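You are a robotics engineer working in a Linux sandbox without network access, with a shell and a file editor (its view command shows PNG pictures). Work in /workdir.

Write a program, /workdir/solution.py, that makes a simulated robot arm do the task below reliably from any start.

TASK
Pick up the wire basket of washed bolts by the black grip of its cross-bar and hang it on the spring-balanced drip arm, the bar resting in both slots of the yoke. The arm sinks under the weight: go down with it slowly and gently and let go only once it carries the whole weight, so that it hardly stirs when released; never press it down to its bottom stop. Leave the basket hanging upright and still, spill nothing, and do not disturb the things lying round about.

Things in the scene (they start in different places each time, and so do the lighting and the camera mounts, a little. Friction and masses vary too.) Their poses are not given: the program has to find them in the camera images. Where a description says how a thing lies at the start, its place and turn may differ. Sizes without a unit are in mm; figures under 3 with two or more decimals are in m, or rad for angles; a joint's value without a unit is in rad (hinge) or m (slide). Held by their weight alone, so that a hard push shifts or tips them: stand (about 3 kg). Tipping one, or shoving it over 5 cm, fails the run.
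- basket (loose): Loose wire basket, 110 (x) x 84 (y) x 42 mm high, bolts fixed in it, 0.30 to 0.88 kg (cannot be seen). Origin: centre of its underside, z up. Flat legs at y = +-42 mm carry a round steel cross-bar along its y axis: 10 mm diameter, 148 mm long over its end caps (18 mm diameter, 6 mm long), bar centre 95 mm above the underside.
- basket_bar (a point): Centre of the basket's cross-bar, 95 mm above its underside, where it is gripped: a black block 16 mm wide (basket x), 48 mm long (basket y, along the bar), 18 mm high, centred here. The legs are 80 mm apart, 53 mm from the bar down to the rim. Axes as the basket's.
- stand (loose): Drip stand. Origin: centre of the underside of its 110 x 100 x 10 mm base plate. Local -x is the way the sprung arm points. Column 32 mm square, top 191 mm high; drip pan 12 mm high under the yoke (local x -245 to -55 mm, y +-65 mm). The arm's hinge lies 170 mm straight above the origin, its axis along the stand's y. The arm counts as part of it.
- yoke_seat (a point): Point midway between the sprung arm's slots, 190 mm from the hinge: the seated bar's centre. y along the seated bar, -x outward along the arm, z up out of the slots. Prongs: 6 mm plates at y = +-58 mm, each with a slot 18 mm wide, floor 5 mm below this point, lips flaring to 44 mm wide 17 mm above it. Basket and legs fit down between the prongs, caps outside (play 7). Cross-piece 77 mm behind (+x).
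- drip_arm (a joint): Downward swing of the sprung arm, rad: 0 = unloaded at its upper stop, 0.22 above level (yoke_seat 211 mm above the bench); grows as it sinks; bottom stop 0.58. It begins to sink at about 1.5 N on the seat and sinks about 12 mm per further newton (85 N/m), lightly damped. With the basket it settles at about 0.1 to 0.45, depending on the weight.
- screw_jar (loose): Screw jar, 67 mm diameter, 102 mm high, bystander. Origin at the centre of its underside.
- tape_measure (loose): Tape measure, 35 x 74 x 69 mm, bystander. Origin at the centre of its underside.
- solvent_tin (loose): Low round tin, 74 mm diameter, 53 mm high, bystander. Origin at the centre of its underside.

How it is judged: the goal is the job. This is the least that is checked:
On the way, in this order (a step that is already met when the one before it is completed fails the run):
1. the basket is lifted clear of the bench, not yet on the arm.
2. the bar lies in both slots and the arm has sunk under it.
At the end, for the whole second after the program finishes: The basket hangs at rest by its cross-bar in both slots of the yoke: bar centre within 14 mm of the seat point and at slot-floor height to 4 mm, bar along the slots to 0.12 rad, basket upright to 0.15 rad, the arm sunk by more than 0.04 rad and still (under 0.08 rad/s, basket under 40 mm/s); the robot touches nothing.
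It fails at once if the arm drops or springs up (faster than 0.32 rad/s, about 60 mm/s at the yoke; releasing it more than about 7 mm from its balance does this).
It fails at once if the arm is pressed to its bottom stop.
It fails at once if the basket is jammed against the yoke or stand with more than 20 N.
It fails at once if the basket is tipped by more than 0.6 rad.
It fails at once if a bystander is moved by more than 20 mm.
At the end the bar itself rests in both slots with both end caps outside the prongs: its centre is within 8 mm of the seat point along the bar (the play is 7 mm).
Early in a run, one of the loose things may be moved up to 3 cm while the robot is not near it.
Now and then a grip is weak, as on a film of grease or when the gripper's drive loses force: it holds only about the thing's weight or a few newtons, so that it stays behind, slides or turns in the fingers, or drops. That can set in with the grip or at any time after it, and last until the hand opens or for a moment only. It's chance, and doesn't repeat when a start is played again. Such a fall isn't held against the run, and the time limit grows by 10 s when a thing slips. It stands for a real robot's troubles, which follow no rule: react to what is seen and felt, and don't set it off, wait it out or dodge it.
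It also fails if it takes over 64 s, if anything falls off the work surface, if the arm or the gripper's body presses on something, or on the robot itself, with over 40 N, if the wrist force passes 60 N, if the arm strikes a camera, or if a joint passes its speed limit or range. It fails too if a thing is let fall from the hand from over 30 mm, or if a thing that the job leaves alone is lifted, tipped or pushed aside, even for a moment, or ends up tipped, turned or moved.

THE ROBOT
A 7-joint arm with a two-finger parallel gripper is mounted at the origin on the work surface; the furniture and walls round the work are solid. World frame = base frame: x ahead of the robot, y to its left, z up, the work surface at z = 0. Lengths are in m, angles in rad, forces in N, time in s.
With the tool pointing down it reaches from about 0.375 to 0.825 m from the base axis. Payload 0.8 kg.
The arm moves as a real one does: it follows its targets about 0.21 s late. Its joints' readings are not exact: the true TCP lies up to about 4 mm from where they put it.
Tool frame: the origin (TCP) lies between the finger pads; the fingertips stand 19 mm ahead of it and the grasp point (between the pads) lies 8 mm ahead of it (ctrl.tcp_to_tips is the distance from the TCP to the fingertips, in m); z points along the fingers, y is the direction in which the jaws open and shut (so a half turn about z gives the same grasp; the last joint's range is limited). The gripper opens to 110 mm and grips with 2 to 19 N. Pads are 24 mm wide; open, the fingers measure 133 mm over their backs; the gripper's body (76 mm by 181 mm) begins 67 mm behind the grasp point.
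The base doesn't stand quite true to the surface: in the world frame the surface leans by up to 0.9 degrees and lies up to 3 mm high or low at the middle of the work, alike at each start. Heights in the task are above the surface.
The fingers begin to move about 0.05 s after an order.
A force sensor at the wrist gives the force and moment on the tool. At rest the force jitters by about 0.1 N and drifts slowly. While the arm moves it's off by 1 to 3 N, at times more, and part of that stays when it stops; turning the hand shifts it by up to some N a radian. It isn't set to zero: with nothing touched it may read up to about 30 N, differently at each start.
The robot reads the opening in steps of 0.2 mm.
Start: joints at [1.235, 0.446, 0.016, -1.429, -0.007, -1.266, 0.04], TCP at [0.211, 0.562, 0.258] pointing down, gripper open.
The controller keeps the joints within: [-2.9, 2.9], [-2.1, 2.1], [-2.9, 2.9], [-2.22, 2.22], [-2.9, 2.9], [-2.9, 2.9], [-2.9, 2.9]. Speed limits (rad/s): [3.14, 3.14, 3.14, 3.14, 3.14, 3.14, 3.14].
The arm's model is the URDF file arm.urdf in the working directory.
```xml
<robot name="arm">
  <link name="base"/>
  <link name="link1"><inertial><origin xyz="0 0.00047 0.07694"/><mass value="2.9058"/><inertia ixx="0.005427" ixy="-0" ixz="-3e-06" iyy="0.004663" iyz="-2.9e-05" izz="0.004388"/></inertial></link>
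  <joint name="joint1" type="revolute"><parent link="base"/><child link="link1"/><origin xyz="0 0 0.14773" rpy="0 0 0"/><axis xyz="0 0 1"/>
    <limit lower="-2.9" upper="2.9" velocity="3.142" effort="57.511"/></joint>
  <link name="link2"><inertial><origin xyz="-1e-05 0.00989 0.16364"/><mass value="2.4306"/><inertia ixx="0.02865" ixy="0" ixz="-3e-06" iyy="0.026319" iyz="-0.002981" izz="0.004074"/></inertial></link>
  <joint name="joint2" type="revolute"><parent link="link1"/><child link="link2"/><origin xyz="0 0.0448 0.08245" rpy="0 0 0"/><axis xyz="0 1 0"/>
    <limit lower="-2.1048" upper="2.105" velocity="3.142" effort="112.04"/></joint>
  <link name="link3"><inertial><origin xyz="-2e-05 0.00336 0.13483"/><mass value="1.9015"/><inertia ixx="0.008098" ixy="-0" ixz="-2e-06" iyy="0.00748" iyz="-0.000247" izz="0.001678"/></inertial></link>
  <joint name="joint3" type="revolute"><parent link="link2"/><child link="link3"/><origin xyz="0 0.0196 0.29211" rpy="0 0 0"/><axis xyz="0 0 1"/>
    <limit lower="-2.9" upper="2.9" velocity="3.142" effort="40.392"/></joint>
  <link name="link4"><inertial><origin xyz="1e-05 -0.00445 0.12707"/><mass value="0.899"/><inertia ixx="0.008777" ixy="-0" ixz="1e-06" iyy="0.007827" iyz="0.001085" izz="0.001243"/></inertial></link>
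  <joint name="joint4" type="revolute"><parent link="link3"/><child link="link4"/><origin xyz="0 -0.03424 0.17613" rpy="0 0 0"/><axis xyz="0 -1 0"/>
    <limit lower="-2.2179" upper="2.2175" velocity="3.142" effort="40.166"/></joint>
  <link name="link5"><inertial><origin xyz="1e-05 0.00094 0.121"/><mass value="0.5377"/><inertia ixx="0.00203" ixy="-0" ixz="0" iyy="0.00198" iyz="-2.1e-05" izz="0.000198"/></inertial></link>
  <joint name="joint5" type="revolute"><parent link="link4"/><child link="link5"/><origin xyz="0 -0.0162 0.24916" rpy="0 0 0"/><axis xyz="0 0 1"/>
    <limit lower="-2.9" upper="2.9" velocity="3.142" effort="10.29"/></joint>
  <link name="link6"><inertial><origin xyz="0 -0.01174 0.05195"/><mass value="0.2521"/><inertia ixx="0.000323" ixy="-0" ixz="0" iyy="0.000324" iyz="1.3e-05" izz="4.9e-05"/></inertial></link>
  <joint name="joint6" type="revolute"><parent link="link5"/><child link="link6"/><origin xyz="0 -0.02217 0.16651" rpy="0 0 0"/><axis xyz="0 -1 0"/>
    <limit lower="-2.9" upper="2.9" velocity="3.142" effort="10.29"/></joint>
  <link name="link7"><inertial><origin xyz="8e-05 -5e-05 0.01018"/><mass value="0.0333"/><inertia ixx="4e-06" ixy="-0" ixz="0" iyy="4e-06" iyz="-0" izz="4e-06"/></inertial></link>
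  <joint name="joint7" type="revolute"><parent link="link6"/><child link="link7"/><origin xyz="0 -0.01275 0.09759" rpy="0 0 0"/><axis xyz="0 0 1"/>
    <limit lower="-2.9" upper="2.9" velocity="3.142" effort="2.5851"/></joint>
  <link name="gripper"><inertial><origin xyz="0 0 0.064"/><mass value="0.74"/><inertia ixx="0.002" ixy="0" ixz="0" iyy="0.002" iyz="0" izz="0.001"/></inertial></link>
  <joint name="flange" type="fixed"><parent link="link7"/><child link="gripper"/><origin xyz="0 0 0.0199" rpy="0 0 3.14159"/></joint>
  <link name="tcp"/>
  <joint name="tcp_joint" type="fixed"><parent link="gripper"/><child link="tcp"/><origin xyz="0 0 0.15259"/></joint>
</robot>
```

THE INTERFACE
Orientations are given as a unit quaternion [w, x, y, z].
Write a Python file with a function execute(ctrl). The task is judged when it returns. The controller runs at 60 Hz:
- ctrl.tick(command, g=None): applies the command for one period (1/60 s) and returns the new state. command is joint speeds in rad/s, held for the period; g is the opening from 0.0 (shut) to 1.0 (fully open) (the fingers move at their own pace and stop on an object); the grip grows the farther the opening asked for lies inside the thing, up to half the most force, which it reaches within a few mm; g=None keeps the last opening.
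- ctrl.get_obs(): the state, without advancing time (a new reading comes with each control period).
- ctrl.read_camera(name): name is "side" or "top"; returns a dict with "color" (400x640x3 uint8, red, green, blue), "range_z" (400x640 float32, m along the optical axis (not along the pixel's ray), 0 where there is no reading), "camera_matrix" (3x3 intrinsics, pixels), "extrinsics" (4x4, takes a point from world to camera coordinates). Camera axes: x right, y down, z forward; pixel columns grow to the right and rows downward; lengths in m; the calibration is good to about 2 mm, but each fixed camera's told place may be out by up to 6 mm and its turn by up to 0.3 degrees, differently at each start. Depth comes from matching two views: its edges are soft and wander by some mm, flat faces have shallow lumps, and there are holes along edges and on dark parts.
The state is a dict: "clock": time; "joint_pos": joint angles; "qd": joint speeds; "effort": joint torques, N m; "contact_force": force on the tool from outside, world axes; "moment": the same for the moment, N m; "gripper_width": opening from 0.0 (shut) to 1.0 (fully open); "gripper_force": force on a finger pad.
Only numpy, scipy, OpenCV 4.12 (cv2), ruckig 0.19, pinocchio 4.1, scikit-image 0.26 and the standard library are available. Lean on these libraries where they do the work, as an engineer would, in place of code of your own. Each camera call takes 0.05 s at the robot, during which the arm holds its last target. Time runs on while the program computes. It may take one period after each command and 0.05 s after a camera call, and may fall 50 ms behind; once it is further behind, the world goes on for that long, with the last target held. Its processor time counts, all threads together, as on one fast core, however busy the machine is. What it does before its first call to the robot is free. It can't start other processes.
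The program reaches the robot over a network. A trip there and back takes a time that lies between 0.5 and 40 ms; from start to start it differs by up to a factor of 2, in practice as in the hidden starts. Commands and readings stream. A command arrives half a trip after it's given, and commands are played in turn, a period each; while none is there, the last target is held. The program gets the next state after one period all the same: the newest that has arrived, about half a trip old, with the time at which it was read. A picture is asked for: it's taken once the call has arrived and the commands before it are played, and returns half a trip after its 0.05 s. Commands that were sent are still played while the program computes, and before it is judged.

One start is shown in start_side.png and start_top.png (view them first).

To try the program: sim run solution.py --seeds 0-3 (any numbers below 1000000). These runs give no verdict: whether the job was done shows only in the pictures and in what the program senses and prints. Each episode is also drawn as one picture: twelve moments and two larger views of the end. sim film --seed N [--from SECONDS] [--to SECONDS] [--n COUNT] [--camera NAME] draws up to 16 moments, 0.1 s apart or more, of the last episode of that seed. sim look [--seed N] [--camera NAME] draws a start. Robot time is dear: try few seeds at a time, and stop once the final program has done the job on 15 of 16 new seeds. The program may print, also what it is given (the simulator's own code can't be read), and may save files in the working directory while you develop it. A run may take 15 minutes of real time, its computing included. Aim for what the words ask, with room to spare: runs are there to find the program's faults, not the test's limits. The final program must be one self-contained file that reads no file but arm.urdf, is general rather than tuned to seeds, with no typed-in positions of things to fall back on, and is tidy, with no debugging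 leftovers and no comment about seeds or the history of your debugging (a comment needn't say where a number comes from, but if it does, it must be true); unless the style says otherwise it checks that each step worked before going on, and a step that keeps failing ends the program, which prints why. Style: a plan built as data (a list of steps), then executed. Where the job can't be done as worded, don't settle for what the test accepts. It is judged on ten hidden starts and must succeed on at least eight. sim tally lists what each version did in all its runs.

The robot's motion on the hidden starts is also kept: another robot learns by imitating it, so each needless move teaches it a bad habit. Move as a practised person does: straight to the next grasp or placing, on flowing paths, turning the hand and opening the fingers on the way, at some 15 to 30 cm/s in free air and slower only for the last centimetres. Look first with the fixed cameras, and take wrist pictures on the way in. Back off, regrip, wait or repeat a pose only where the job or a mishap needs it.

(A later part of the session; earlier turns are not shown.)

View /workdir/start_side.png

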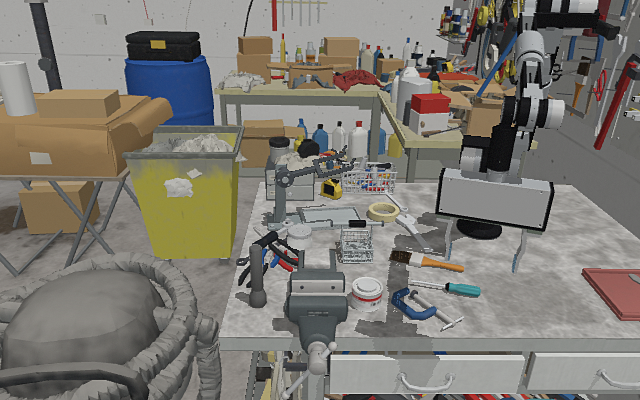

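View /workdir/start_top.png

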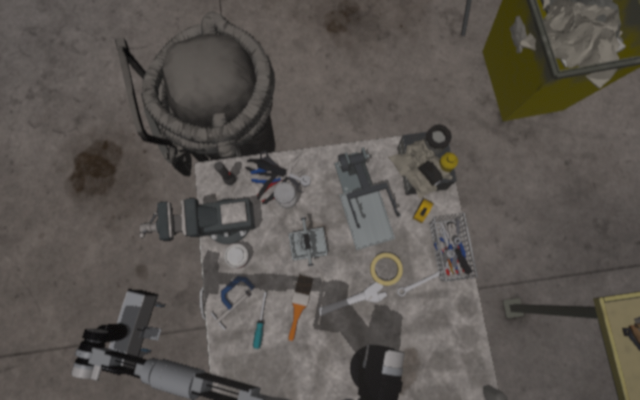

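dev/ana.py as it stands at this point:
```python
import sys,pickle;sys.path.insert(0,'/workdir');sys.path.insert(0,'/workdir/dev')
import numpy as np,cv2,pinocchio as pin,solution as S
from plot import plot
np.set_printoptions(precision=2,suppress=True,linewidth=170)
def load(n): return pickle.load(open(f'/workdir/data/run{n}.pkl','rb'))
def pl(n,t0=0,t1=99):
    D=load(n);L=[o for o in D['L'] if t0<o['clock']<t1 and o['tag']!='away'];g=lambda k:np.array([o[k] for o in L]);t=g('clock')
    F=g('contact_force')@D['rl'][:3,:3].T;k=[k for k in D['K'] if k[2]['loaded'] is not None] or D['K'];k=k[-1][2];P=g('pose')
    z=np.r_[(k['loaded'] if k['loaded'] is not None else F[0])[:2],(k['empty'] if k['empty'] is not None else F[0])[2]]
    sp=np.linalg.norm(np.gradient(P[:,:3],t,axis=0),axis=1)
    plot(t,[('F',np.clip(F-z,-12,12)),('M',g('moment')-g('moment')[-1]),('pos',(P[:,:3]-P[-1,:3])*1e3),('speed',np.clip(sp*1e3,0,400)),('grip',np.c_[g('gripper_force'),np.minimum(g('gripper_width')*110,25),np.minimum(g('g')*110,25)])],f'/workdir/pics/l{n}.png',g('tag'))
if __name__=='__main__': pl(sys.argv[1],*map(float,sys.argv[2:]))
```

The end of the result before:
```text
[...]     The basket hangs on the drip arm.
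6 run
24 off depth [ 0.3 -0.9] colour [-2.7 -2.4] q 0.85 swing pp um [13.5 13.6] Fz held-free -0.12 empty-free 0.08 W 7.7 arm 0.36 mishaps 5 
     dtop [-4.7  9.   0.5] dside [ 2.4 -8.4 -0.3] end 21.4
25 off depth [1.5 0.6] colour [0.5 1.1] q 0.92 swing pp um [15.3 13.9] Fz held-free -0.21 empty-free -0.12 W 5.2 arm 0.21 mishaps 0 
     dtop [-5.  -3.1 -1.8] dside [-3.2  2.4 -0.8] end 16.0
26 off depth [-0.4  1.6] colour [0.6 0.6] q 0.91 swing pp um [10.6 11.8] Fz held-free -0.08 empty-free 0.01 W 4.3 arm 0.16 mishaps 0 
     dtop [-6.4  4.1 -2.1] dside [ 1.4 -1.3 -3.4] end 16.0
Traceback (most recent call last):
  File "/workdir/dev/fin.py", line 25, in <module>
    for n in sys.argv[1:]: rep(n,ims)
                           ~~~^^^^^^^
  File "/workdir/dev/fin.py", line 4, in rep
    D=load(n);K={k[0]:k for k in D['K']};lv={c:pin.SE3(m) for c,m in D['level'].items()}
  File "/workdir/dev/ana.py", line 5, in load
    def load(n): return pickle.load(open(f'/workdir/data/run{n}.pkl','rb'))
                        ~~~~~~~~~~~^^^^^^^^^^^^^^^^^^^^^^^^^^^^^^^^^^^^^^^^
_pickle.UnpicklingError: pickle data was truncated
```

```bash
cd /workdir; python3 dev/ana.py 24 3 10.5; sim film --seed 27 --from 4.2 --to 5.7 --n 8 --camera side;  sim film --seed 27 --from 8.1 --to 9.5 --n 8 --camera side; python3 - <<'E'
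import cv2,numpy as np,glob,os
T=[]
for f in sorted(glob.glob('pics/part_*_27.png'),key=os.path.getmtime):
    im=cv2.imread(f);print(im.shape);h=im.shape[0]//2
    T+=[im[r*h:(r+1)*h,c*300:(c+1)*300][95:165,135:205] for r in range(2) for c in range(4)]
T=[cv2.resize(t,None,fx=5,fy=5,interpolation=cv2.INTER_CUBIC) for t in T]
cv2.imwrite('pics/a.png',np.vstack([np.hstack(T[i:i+4]) for i in range(0,16,4)]))
E
```

View /workdir/pics/l24.png

View /workdir/pics/a.png

```text
picture: /workdir/pics/part_3_27.png
picture: /workdir/pics/part_4_27.png
(900, 1200, 3)
(900, 1200, 3)
```

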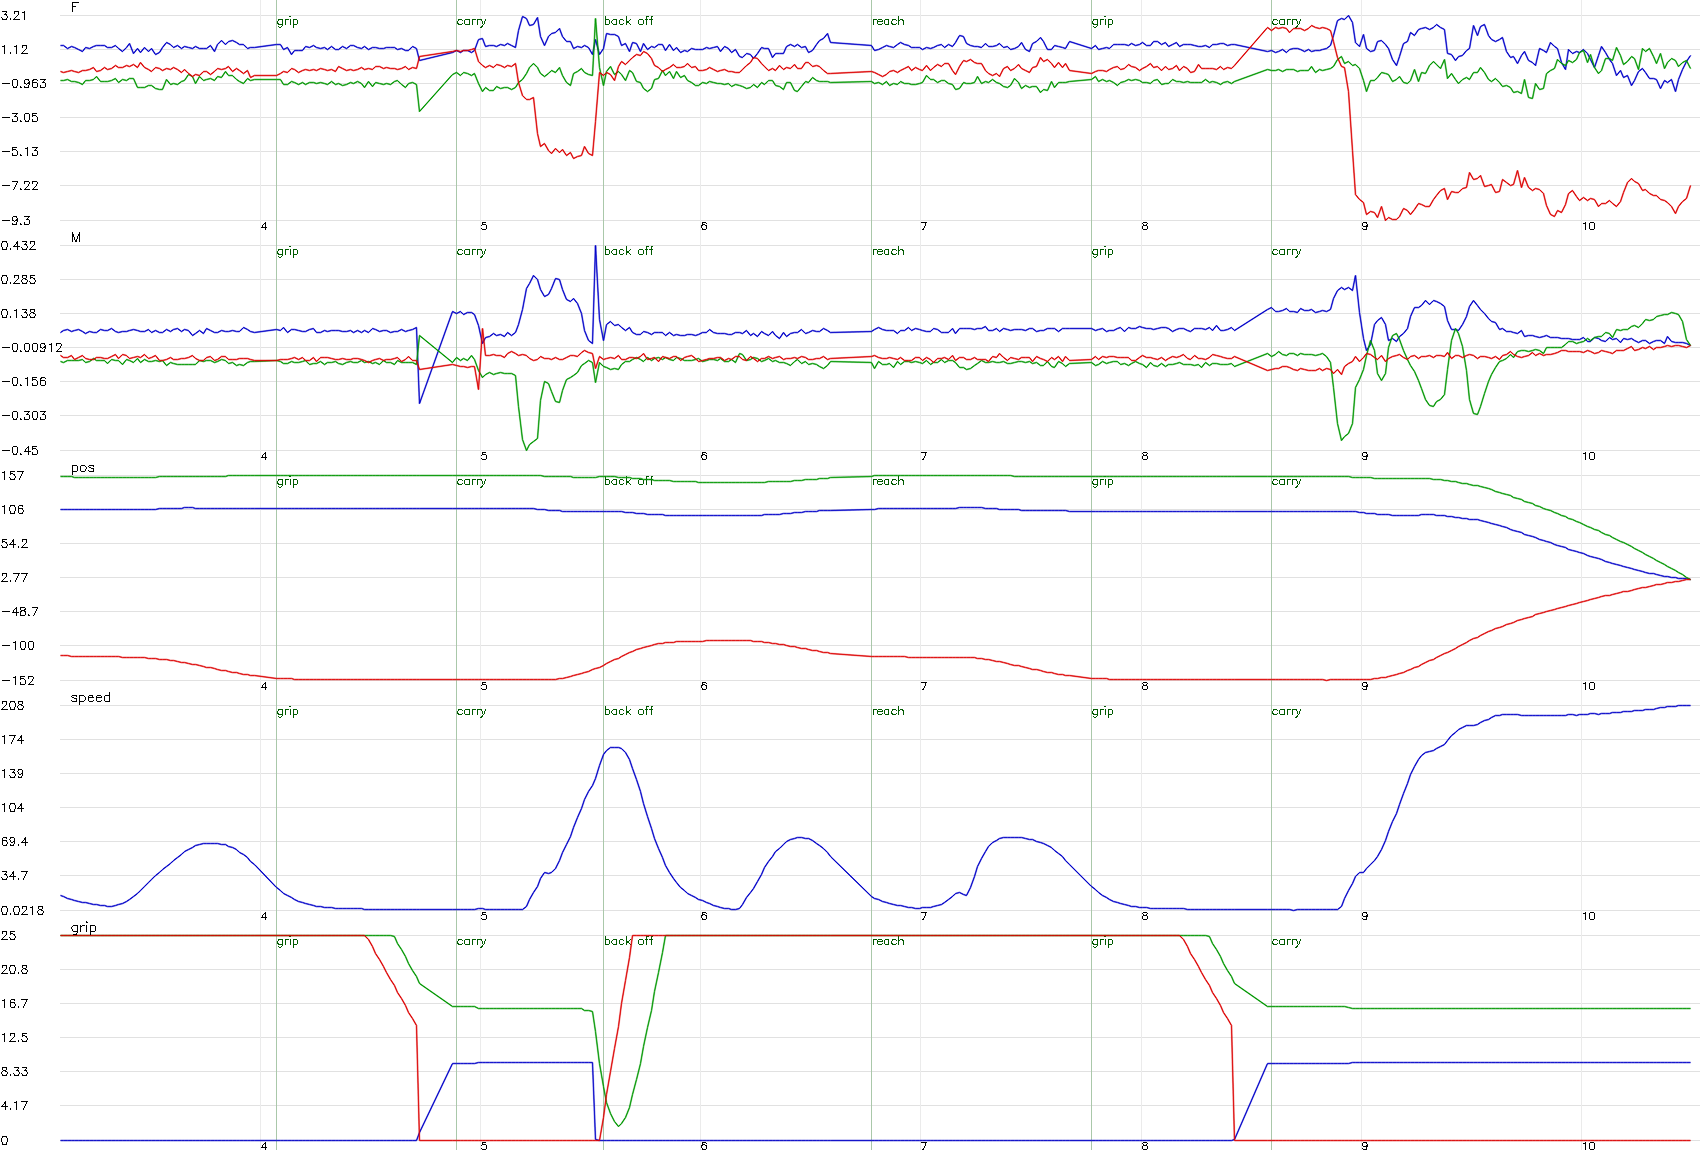

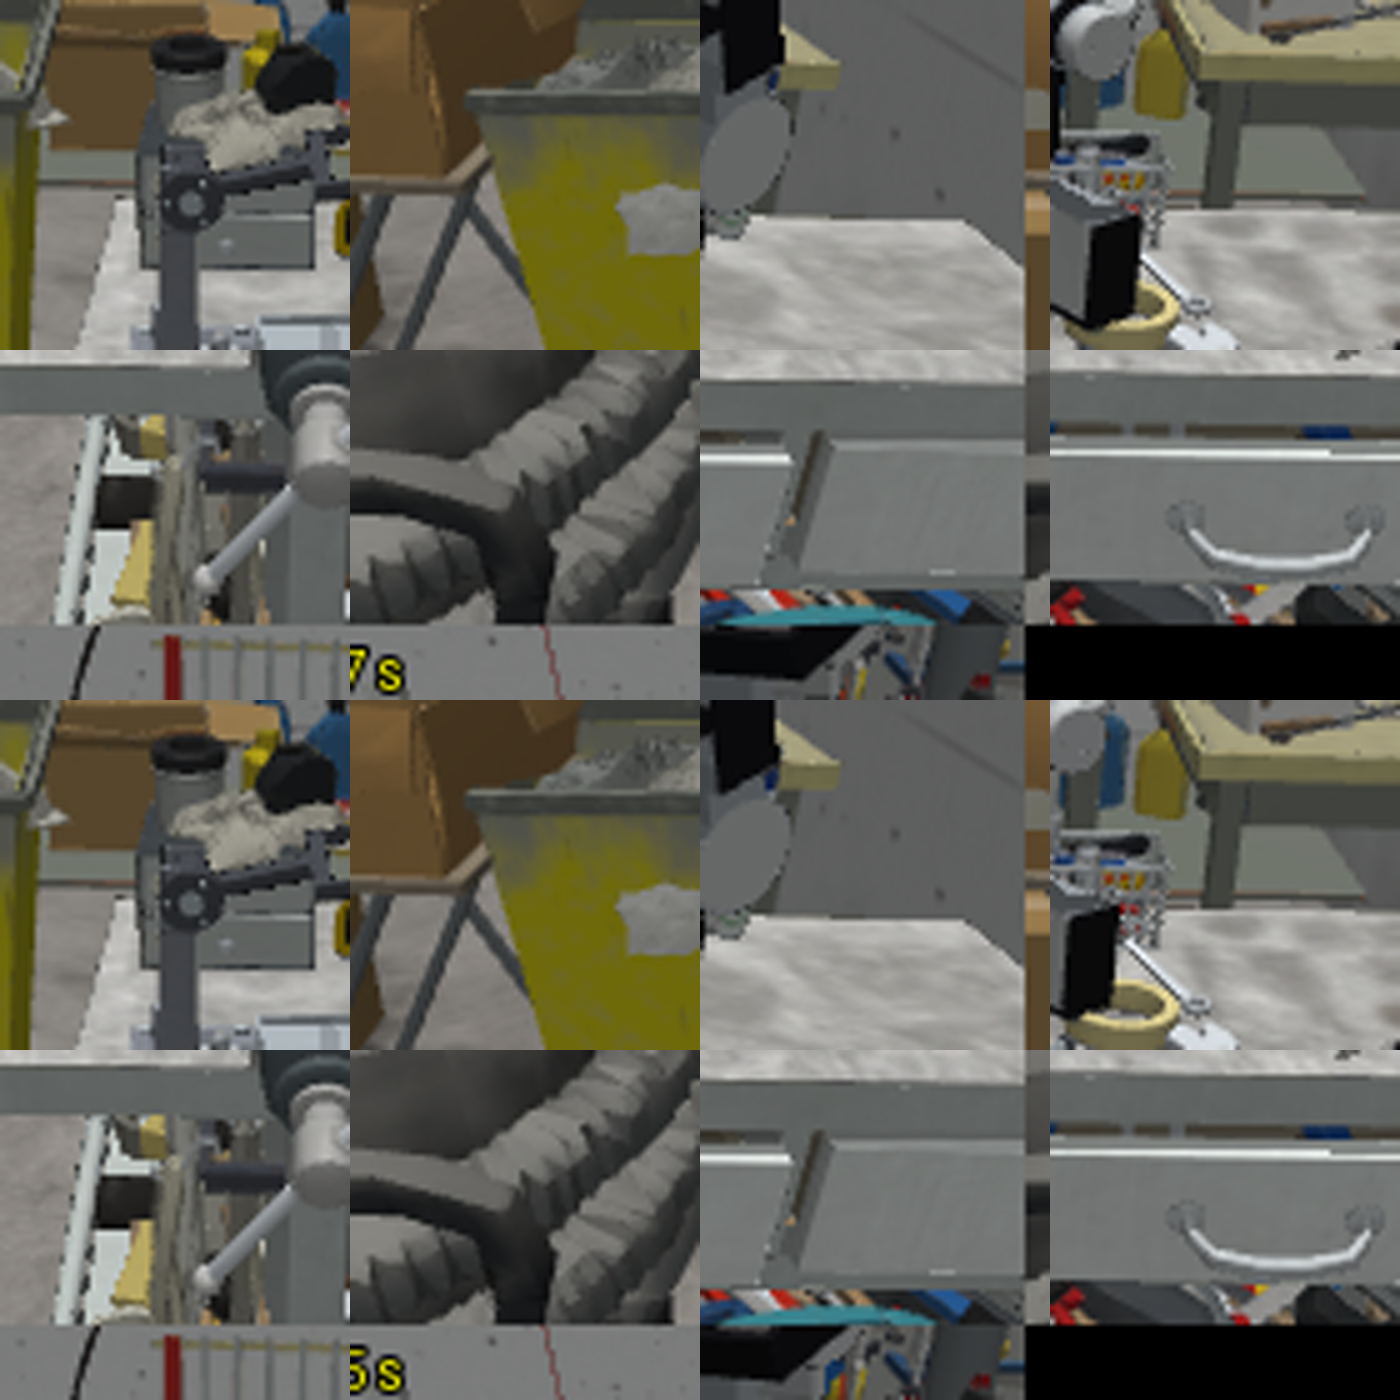

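```bash
cd /workdir; sim film --seed 27 --from 4.6 --to 9.6 --n 16 --camera side; python3 - <<'E'
import cv2,numpy as np,glob,os
f=max(glob.glob('pics/part_*_27.png'),key=os.path.getmtime);im=cv2.imread(f)
T=[im[r*225:(r+1)*225,c*300:(c+1)*300][95:165,135:205] for r in range(4) for c in range(4)]
T=[cv2.resize(t,None,fx=5,fy=5,interpolation=cv2.INTER_CUBIC) for t in T]
cv2.imwrite('pics/a.png',np.vstack([np.hstack(T[i:i+4]) for i in range(0,16,4)]))
E
python3 dev/fin.py 28 29 >/tmp/o; cat /tmp/o; cp pics/a.png pics/b.png
python3 - <<'E'
import cv2,numpy as np,glob,os
f=max(glob.glob('/workdir/pics/part_*_27.png'),key=os.path.getmtime);im=cv2.imread(f)
T=[im[r*225:(r+1)*225,c*300:(c+1)*300][95:165,135:205] for r in range(4) for c in range(4)]
T=[cv2.resize(t,None,fx=5,fy=5,interpolation=cv2.INTER_CUBIC) for t in T]
cv2.imwrite('/workdir/pics/a.png',np.vstack([np.hstack(T[i:i+4]) for i in range(0,16,4)]))
E
```

View /workdir/pics/a.png

```text
picture: /workdir/pics/part_5_27.png
28 off depth [-2.1  2.3] colour [-4.1  1.3] q 0.92 swing pp um [12.2 13.4] Fz held-free -0.06 empty-free -0.01 W 4.0 arm 0.12 mishaps 0 
     dtop [-0.3  6.1  0.3] dside [-0.4  1.6 -2.5] end 16.3
29 off depth [0.8 0.5] colour [-1.2  0.5] q 0.85 swing pp um [ 8.7 13.9] Fz held-free 0.01 empty-free -0.15 W 8.2 arm 0.36 mishaps 0 
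     dtop [-1.7  0.  -6.9] dside [  1.9  -2.1 -10.5] end 17.9
```

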